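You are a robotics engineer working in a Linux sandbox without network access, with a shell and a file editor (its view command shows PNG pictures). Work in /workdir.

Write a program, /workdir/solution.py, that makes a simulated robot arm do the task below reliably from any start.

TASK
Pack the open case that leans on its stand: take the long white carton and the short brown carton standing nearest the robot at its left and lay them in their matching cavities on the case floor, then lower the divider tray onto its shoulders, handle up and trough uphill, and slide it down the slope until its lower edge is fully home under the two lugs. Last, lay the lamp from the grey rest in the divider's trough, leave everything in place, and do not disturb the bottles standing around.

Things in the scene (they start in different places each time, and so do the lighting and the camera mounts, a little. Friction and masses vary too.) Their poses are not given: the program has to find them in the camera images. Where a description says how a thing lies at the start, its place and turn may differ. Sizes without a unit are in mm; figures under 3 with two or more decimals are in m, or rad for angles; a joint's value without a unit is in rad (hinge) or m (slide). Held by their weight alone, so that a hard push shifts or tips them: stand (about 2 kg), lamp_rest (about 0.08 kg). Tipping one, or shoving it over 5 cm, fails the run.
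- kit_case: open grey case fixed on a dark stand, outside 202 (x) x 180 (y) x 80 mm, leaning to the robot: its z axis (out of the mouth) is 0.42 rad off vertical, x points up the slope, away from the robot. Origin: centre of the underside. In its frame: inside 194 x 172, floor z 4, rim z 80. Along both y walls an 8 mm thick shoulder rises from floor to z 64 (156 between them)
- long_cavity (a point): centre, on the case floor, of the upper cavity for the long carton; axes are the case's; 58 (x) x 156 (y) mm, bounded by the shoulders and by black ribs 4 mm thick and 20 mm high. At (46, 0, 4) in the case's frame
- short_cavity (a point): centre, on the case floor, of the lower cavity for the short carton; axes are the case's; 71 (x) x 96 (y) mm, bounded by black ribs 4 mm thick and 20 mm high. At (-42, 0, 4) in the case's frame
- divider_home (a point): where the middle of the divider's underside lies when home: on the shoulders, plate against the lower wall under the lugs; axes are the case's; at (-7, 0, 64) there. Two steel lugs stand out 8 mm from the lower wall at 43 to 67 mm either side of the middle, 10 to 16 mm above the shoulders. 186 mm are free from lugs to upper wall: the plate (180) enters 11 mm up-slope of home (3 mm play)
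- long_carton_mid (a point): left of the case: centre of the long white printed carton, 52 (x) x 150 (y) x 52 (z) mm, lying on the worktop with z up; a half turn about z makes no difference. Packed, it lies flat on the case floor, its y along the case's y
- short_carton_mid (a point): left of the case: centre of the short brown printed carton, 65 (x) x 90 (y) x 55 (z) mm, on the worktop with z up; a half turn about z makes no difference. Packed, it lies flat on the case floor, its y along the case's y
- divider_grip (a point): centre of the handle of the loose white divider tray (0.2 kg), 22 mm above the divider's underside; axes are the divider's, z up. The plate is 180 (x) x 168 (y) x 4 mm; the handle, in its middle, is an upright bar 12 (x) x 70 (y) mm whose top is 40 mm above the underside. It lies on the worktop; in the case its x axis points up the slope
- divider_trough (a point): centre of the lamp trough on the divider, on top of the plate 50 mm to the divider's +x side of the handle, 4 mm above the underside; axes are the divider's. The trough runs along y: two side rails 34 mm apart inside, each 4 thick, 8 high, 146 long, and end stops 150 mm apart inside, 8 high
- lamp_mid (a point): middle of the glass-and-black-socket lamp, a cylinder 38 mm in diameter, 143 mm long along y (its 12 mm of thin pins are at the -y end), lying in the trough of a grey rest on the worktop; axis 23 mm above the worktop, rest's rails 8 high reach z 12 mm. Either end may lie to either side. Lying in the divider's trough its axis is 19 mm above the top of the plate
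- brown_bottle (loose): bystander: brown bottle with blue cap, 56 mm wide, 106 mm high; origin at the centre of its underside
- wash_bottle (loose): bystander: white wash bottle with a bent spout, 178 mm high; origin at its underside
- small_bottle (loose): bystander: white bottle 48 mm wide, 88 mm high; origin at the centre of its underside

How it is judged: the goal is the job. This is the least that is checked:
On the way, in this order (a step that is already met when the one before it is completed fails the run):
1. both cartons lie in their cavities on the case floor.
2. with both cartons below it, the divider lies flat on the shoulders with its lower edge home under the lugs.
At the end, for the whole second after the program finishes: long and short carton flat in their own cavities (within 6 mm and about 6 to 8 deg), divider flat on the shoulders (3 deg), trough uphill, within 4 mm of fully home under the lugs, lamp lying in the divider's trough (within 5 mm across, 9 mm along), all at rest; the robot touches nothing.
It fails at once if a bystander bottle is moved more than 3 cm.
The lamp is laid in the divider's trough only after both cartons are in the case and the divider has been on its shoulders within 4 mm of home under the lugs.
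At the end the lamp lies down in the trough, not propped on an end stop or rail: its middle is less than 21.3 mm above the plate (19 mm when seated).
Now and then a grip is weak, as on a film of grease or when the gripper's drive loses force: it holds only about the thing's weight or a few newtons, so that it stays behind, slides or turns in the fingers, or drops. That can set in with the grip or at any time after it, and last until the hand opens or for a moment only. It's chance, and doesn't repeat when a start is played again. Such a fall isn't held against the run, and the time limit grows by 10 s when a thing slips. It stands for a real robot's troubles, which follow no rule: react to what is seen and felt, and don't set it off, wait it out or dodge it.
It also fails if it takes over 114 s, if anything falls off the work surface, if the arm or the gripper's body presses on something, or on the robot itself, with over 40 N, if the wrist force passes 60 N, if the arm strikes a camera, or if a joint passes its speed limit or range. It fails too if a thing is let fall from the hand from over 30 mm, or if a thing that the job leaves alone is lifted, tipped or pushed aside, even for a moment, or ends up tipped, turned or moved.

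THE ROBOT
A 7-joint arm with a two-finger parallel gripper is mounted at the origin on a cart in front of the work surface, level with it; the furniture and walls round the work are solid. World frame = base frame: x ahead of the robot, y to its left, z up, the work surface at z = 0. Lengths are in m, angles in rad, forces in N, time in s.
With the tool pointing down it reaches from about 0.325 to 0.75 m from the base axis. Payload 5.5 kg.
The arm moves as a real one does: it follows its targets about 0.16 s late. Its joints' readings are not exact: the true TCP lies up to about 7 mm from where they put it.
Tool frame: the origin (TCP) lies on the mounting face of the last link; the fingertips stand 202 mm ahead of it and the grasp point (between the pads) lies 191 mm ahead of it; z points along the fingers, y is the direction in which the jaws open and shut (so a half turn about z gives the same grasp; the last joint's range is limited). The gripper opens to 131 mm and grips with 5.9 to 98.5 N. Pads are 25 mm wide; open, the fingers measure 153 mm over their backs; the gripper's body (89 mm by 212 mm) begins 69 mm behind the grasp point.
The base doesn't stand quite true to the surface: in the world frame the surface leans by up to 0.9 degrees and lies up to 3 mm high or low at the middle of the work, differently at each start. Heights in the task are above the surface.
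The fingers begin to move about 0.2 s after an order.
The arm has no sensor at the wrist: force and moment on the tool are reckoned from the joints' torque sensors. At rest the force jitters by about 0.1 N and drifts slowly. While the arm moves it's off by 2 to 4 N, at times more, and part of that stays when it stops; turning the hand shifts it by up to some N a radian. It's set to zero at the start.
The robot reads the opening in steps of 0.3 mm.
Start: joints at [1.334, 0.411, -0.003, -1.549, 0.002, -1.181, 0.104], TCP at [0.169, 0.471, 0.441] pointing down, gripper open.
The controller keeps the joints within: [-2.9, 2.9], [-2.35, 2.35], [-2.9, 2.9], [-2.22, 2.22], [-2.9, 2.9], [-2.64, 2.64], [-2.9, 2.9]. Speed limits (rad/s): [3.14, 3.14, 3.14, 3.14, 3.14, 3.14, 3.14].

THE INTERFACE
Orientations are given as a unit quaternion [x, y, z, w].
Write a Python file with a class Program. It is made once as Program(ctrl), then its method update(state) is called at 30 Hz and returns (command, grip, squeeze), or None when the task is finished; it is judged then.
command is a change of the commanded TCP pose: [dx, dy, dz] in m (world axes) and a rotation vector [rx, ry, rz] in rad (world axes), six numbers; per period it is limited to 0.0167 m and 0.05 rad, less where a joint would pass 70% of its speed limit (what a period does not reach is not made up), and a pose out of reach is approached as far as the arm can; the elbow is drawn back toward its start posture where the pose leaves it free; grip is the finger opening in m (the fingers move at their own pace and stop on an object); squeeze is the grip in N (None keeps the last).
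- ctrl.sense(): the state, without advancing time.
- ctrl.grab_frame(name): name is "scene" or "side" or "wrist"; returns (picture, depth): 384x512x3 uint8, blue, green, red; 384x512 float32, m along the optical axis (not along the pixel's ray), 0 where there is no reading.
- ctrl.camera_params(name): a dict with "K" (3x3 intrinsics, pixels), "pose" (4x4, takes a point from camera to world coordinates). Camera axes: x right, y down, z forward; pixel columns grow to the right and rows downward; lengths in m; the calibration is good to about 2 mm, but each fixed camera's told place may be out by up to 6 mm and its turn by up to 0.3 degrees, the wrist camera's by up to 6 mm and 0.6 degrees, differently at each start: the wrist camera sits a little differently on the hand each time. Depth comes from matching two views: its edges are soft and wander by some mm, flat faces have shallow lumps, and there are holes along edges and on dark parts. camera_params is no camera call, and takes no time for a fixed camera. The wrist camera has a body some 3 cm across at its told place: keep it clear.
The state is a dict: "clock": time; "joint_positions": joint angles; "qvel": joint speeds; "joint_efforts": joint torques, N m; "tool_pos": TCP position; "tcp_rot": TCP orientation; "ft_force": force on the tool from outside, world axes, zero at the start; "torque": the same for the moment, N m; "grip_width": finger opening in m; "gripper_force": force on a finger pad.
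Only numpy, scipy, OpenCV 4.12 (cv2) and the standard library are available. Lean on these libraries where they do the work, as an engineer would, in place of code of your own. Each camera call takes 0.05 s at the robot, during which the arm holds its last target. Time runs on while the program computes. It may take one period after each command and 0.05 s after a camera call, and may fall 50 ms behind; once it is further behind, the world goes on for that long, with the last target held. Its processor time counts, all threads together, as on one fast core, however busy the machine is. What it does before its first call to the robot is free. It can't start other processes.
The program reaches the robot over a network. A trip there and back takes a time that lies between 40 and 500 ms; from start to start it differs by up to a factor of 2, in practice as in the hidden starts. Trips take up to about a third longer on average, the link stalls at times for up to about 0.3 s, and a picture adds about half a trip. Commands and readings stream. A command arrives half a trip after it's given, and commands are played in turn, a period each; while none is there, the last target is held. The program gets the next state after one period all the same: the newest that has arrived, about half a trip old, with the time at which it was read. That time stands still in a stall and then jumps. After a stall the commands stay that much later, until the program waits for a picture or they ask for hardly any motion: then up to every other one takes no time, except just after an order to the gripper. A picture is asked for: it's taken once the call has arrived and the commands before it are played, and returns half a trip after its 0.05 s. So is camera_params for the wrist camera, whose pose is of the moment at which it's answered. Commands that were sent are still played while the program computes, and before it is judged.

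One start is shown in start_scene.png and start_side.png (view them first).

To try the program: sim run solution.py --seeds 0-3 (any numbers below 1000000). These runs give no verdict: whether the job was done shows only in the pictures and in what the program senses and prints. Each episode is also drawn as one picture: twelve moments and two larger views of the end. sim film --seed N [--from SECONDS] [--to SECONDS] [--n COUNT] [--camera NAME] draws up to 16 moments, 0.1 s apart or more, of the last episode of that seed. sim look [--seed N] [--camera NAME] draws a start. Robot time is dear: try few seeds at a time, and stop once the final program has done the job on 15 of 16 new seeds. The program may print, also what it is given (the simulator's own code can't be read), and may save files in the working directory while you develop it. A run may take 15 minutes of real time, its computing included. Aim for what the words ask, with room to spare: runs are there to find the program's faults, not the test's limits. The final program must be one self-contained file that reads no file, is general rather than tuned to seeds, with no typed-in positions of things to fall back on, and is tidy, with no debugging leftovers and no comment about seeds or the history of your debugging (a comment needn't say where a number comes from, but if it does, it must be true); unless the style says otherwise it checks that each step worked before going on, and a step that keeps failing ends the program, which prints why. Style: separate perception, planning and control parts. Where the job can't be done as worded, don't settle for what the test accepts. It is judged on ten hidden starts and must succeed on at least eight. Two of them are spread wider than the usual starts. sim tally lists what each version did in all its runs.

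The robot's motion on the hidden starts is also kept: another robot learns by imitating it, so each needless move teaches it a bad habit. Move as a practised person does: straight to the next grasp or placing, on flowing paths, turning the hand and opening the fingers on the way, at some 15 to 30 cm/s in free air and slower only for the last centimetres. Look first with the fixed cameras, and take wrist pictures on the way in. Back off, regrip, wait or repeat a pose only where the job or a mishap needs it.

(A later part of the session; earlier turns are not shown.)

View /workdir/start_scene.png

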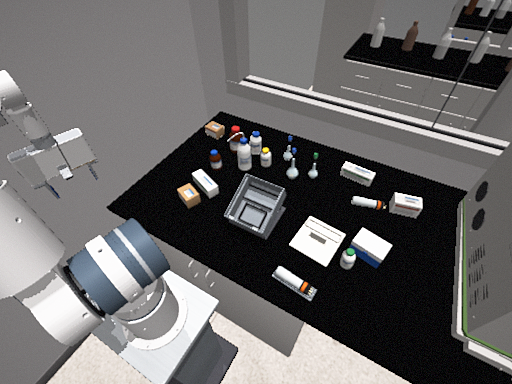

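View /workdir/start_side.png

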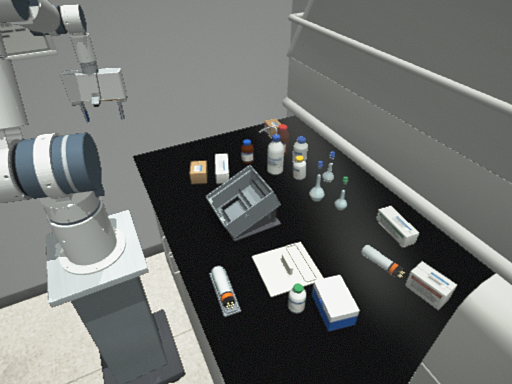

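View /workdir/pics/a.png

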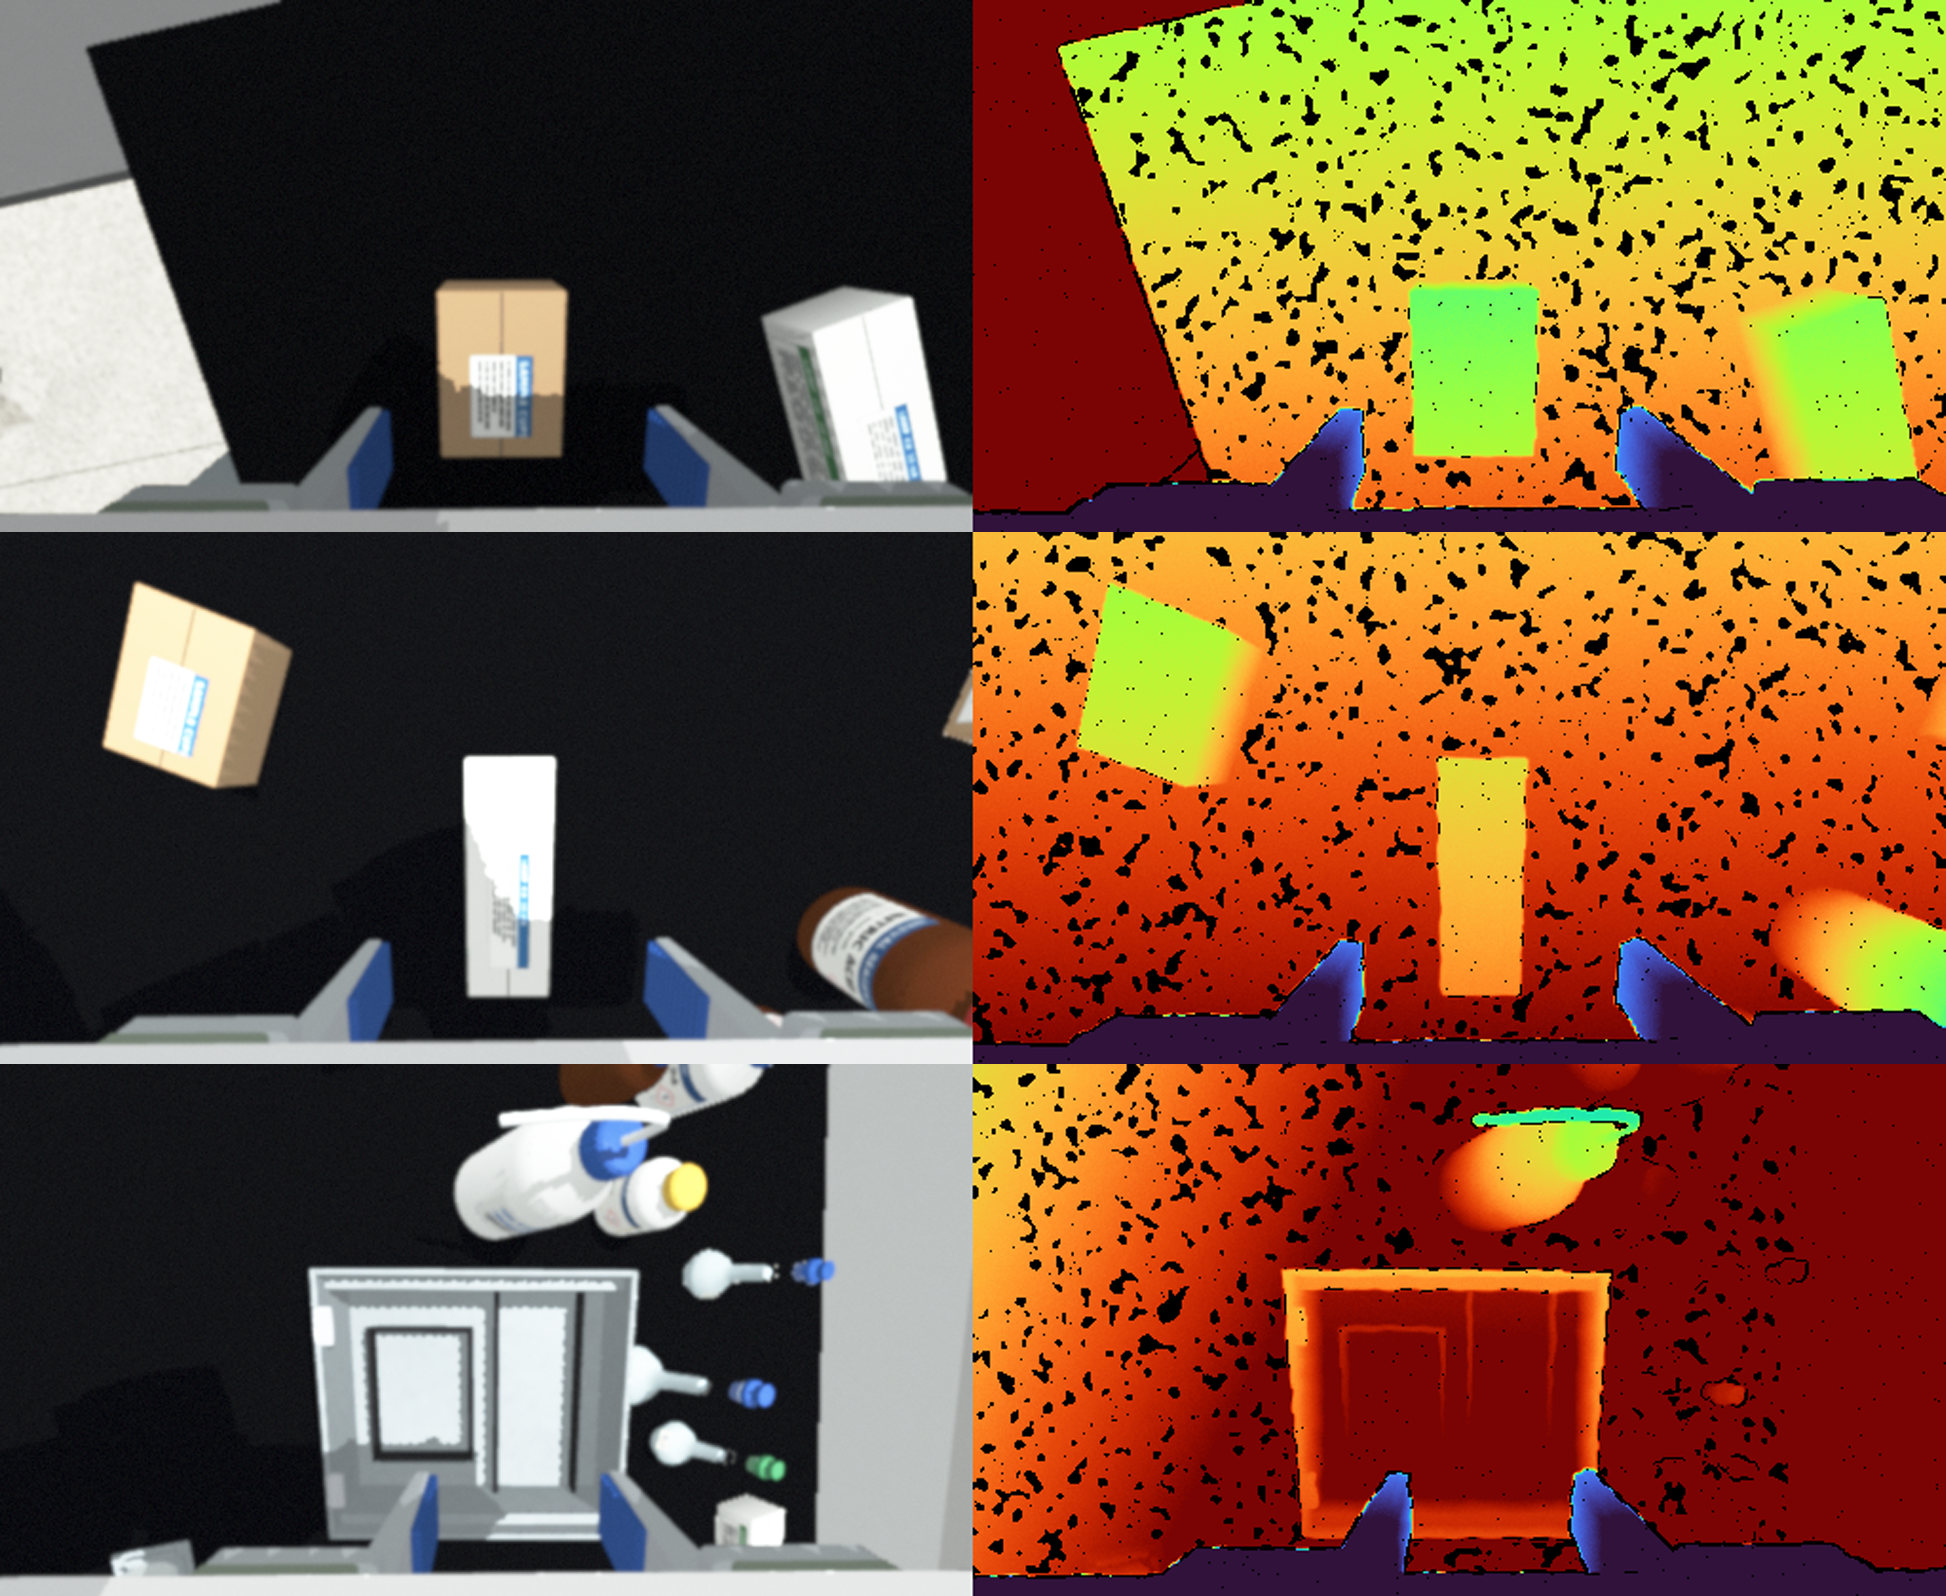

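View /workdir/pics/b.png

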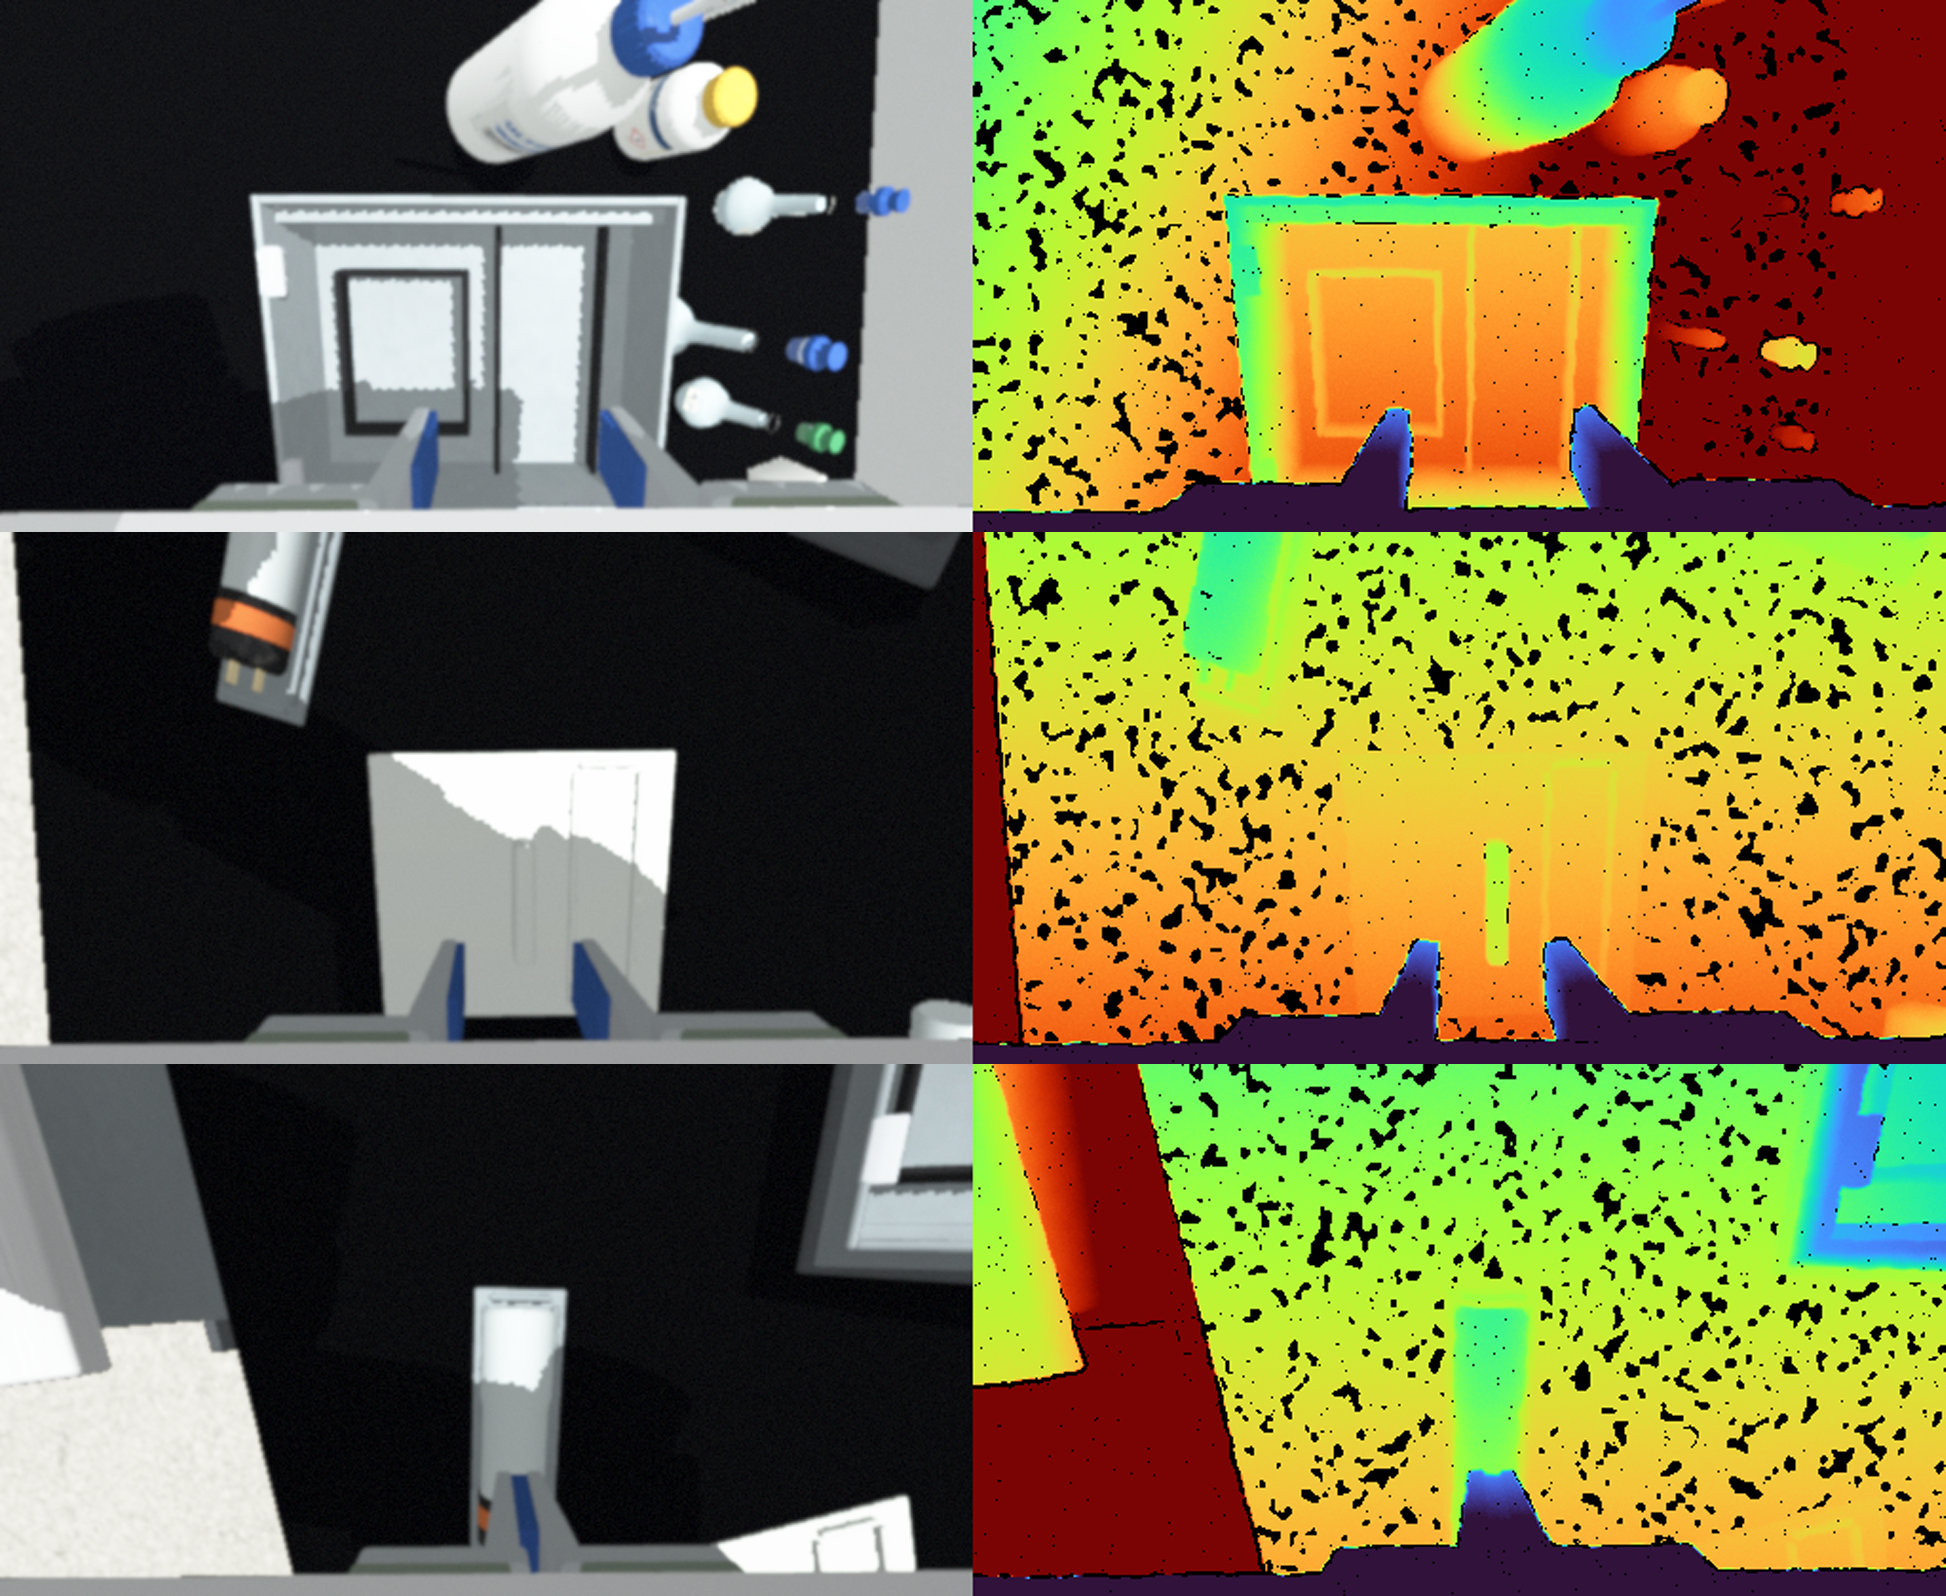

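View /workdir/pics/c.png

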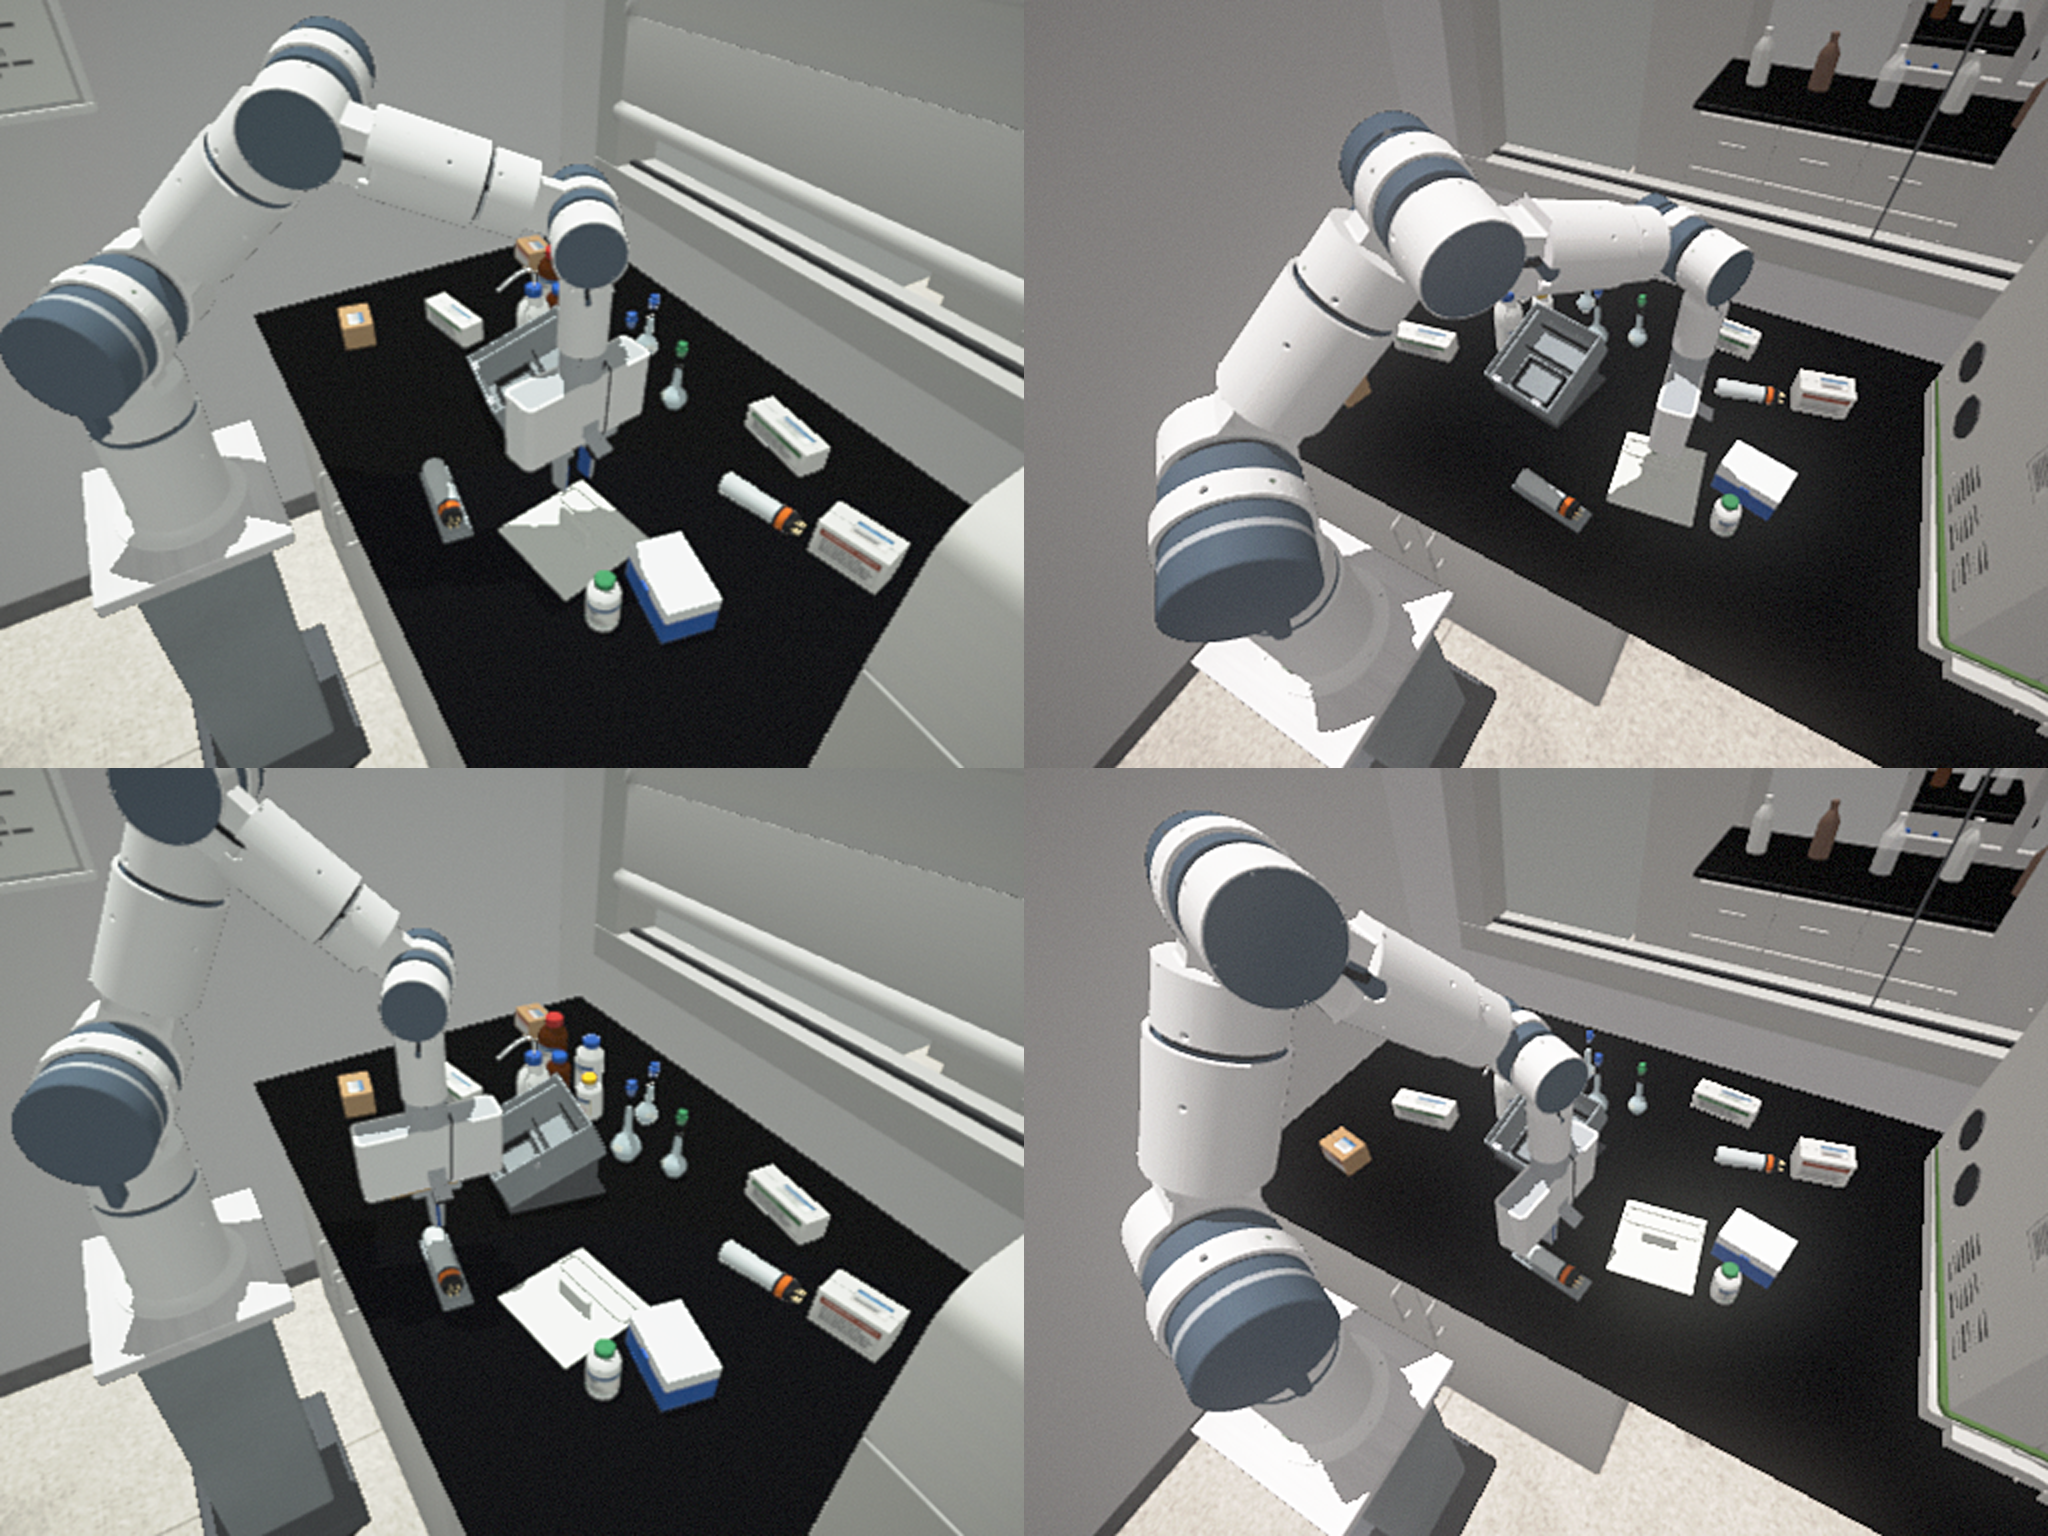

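```bash
cd /workdir; cat > dev/kin.py <<'E'
import pickle,numpy as np
from scipy.spatial.transform import Rotation as Rot
from scipy.optimize import least_squares
np.set_printoptions(precision=4,suppress=True,linewidth=170)
log,pics=pickle.load(open('data/ex0.pkl','rb'))
for k in range(12):
    d=pickle.load(open(f'data/s{k}.pkl','rb'));st=d['st']
    T=np.eye(4);T[:3,:3]=Rot.from_quat(st['tcp_rot']).as_matrix();T[:3,3]=st['tool_pos']
    X=np.linalg.inv(T)@d['wrist'][2]['pose']
    print(k,st['joint_positions']-[1.334, 0.411, -0.003, -1.549, 0.002, -1.181, 0.104],st['tool_pos'],X[:3,3],Rot.from_matrix(X[:3,:3]).as_rotvec(),d['wrist'][2]['K'][[0,0,1],[0,2,2]])
for tag,n,im,dp,p,st,st2 in pics:
    if n!='wrist':continue
    i=max(j for j,l in enumerate(log) if l[0]['clock']<st['clock'] or j==0)
    print(tag,(st2['tool_pos']-log[i][1])*1000,(Rot.from_quat(st2['tcp_rot'])*Rot.from_quat(log[i][2]).inv()).as_rotvec()*1000)
Q=np.array([l[0]['joint_positions'] for l in log[::4]]);P=np.array([l[0]['tool_pos'] for l in log[::4]]);R=Rot.from_quat([l[0]['tcp_rot'] for l in log[::4]])
import itertools
best=[]
for sg in itertools.product([1,-1],repeat=6):
    sg=(1,)+sg; r=Rot.identity(len(Q));rs=[]
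    for j in range(7):
        ax=np.array([0,0,1.]) if j%2==0 else np.array([0,1.,0])
        rs.append(r.as_matrix()); r=r*Rot.from_rotvec(np.outer(Q[:,j]*sg[j],ax))
    rs.append(r.as_matrix())
    D=r.inv()*R; m=D.mean(); e=(m.inv()*D).magnitude().mean(); best.append((e,sg,m.as_rotvec(),rs))
best.sort(key=lambda b:b[0]);print([b[:3] for b in best[:2]])
rs=best[0][3]
A=np.concatenate([rs[j][:,:,a:a+1] for j,a in [(0,2),(3,2),(3,0),(4,0),(5,2),(5,0),(7,2),(1,0),(1,1),(3,1),(5,1),(6,0)]],2).reshape(-1,12)
x=np.linalg.lstsq(A,P.ravel(),rcond=None)[0];print(x,np.abs(A@x-P.ravel()).max())
for i in range(54,70): print(log[i][0]['clock'],(log[i][0]['tool_pos']-log[i][1])*1000, np.linalg.norm(log[i][0]['qvel']))
E
python3 dev/kin.py
```

```text
0 [-0.0004  0.0074  0.001  -0.0069  0.0008 -0.     -0.0001] [0.1678 0.4694 0.4348] [ 0.0713 -0.0077  0.0194] [-0.1885 -0.1889  1.5643] [272.2244 258.5333 188.4582]
1 [-0.0002  0.0073  0.001  -0.007   0.0008 -0.0001 -0.0001] [0.1677 0.4694 0.4348] [ 0.0713 -0.0077  0.0194] [-0.1885 -0.1889  1.5643] [272.2244 258.5333 188.4582]
2 [-0.0005  0.0005  0.0008 -0.0002  0.0007 -0.     -0.0001] [0.1684 0.4708 0.4404] [ 0.0713 -0.0078  0.0195] [-0.1886 -0.1891  1.5642] [272.2244 258.5333 188.4582]
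3 [-0.0004  0.0073  0.001  -0.0003  0.0008 -0.     -0.0001] [0.1684 0.4714 0.437 ] [ 0.0712 -0.0077  0.0196] [-0.1887 -0.1891  1.5643] [272.2244 258.5333 188.4582]
4 [-0.0002  0.0073  0.001  -0.007   0.0008 -0.0001 -0.0001] [0.1678 0.4694 0.4348] [ 0.0712 -0.0077  0.0194] [-0.1885 -0.1889  1.5643] [272.2244 258.5333 188.4582]
5 [-0.0002  0.0073  0.001  -0.007   0.0008 -0.     -0.0001] [0.1678 0.4694 0.4348] [ 0.0713 -0.0077  0.0194] [-0.1885 -0.1889  1.5643] [272.2244 258.5333 188.4582]
6 [-0.0004  0.0005  0.0009 -0.0003  0.0008 -0.     -0.0001] [0.1683 0.4709 0.4403] [ 0.0713 -0.0077  0.0195] [-0.1886 -0.1891  1.5642] [272.2244 258.5333 188.4582]
7 [-0.0003  0.0072  0.0009 -0.0003  0.0008 -0.0001 -0.0001] [0.1683 0.4714 0.437 ] [ 0.0712 -0.0077  0.0196] [-0.1887 -0.1891  1.5642] [272.2244 258.5333 188.4582]
8 [-0.0005  0.0005  0.0009 -0.0068  0.0007 -0.     -0.0001] [0.1678 0.4689 0.4382] [ 0.0712 -0.0078  0.0196] [-0.1887 -0.1892  1.5642] [272.2244 258.5333 188.4582]
9 [-0.0004  0.0073  0.0009 -0.007   0.0008 -0.     -0.0001] [0.1679 0.4693 0.4348] [ 0.0713 -0.0077  0.0194] [-0.1885 -0.1889  1.5643] [272.2244 258.5333 188.4582]
10 [-0.0002  0.0005  0.0009 -0.0002  0.0008 -0.0001 -0.0001] [0.1682 0.4709 0.4404] [ 0.0713 -0.0077  0.0196] [-0.1886 -0.1891  1.5642] [272.2244 258.5333 188.4582]
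11 [-0.0002  0.0074  0.0011 -0.0069  0.0008 -0.     -0.0001] [0.1678 0.4694 0.4348] [ 0.0713 -0.0077  0.0194] [-0.1885 -0.1889  1.5643] [272.2244 258.5333 188.4582]
start [-0.184   0.1407  0.2395] [ 0.2708 -0.1816 -0.2591]
short [0.7329 1.3868 6.0534] [13.8665 -3.3698 -0.4936]
long [1.2361 1.3576 5.6317] [13.6534  2.5729 -0.5857]
case13 [0.8828 0.8865 6.0749] [12.8317 -2.7267  4.2882]
case5 [1.1919 1.2902 5.3318] [13.0874 -2.2385  5.1909]
div [1.5375 0.9421 6.2126] [13.399   0.9663  0.3842]
lamp [1.2212 1.0596 5.8031] [13.6874 -2.0235 -0.7652]
[(np.float64(4.852514360154557e-16), (1, 1, 1, -1, 1, -1, 1), array([-0.    , -0.    ,  3.1416])), (np.float64(0.10007481095598646), (1, 1, 1, -1, -1, -1, 1), array([ 0.0819, -0.0075,  3.1201]))]
[ 0.3554  0.4363 -0.      0.      0.3494  0.      0.1821  0.      0.1194 -0.0977 -0.0742 -0.    ] 8.881784197001252e-16
2.1333 [-19.1206   7.9716  14.2397] 0.449615097505927
2.1667 [-15.3229   5.8252  12.7786] 0.4128349754657787
2.2 [-11.768    4.0914  11.5053] 0.375381521877003
2.2333 [-8.6334  2.8687 10.3344] 0.3302280900768807
2.2667 [-6.0485  2.0272  9.2459] 0.2788362738816834
2.3 [-3.9766  1.424   8.272 ] 0.22677928302729478
2.3333 [-2.3634  0.961   7.4625] 0.17155575429406444
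2.3667 [-1.2102  0.6621  6.8454] 0.12155541201726103
2.4 [-0.4589  0.5236  6.4509] 0.07883105245763335
2.4333 [-0.0408  0.5952  6.2473] 0.05110511511298092
2.4667 [0.1592 0.7894 6.1661] 0.03502962660702966
2.4917 [0.2443 0.9605 6.1644] 0.028369911927083154
2.525 [0.0236 1.2899 6.1193] 0.02103706046262037
2.9583 [-0.1042  1.7041  5.8377] 0.0026918187964430386
3.0 [-1.4564  2.2364  5.5093] 0.0011673135296495424
3.0333 [-3.324   2.9953  5.0301] 0.006143784645439965
```

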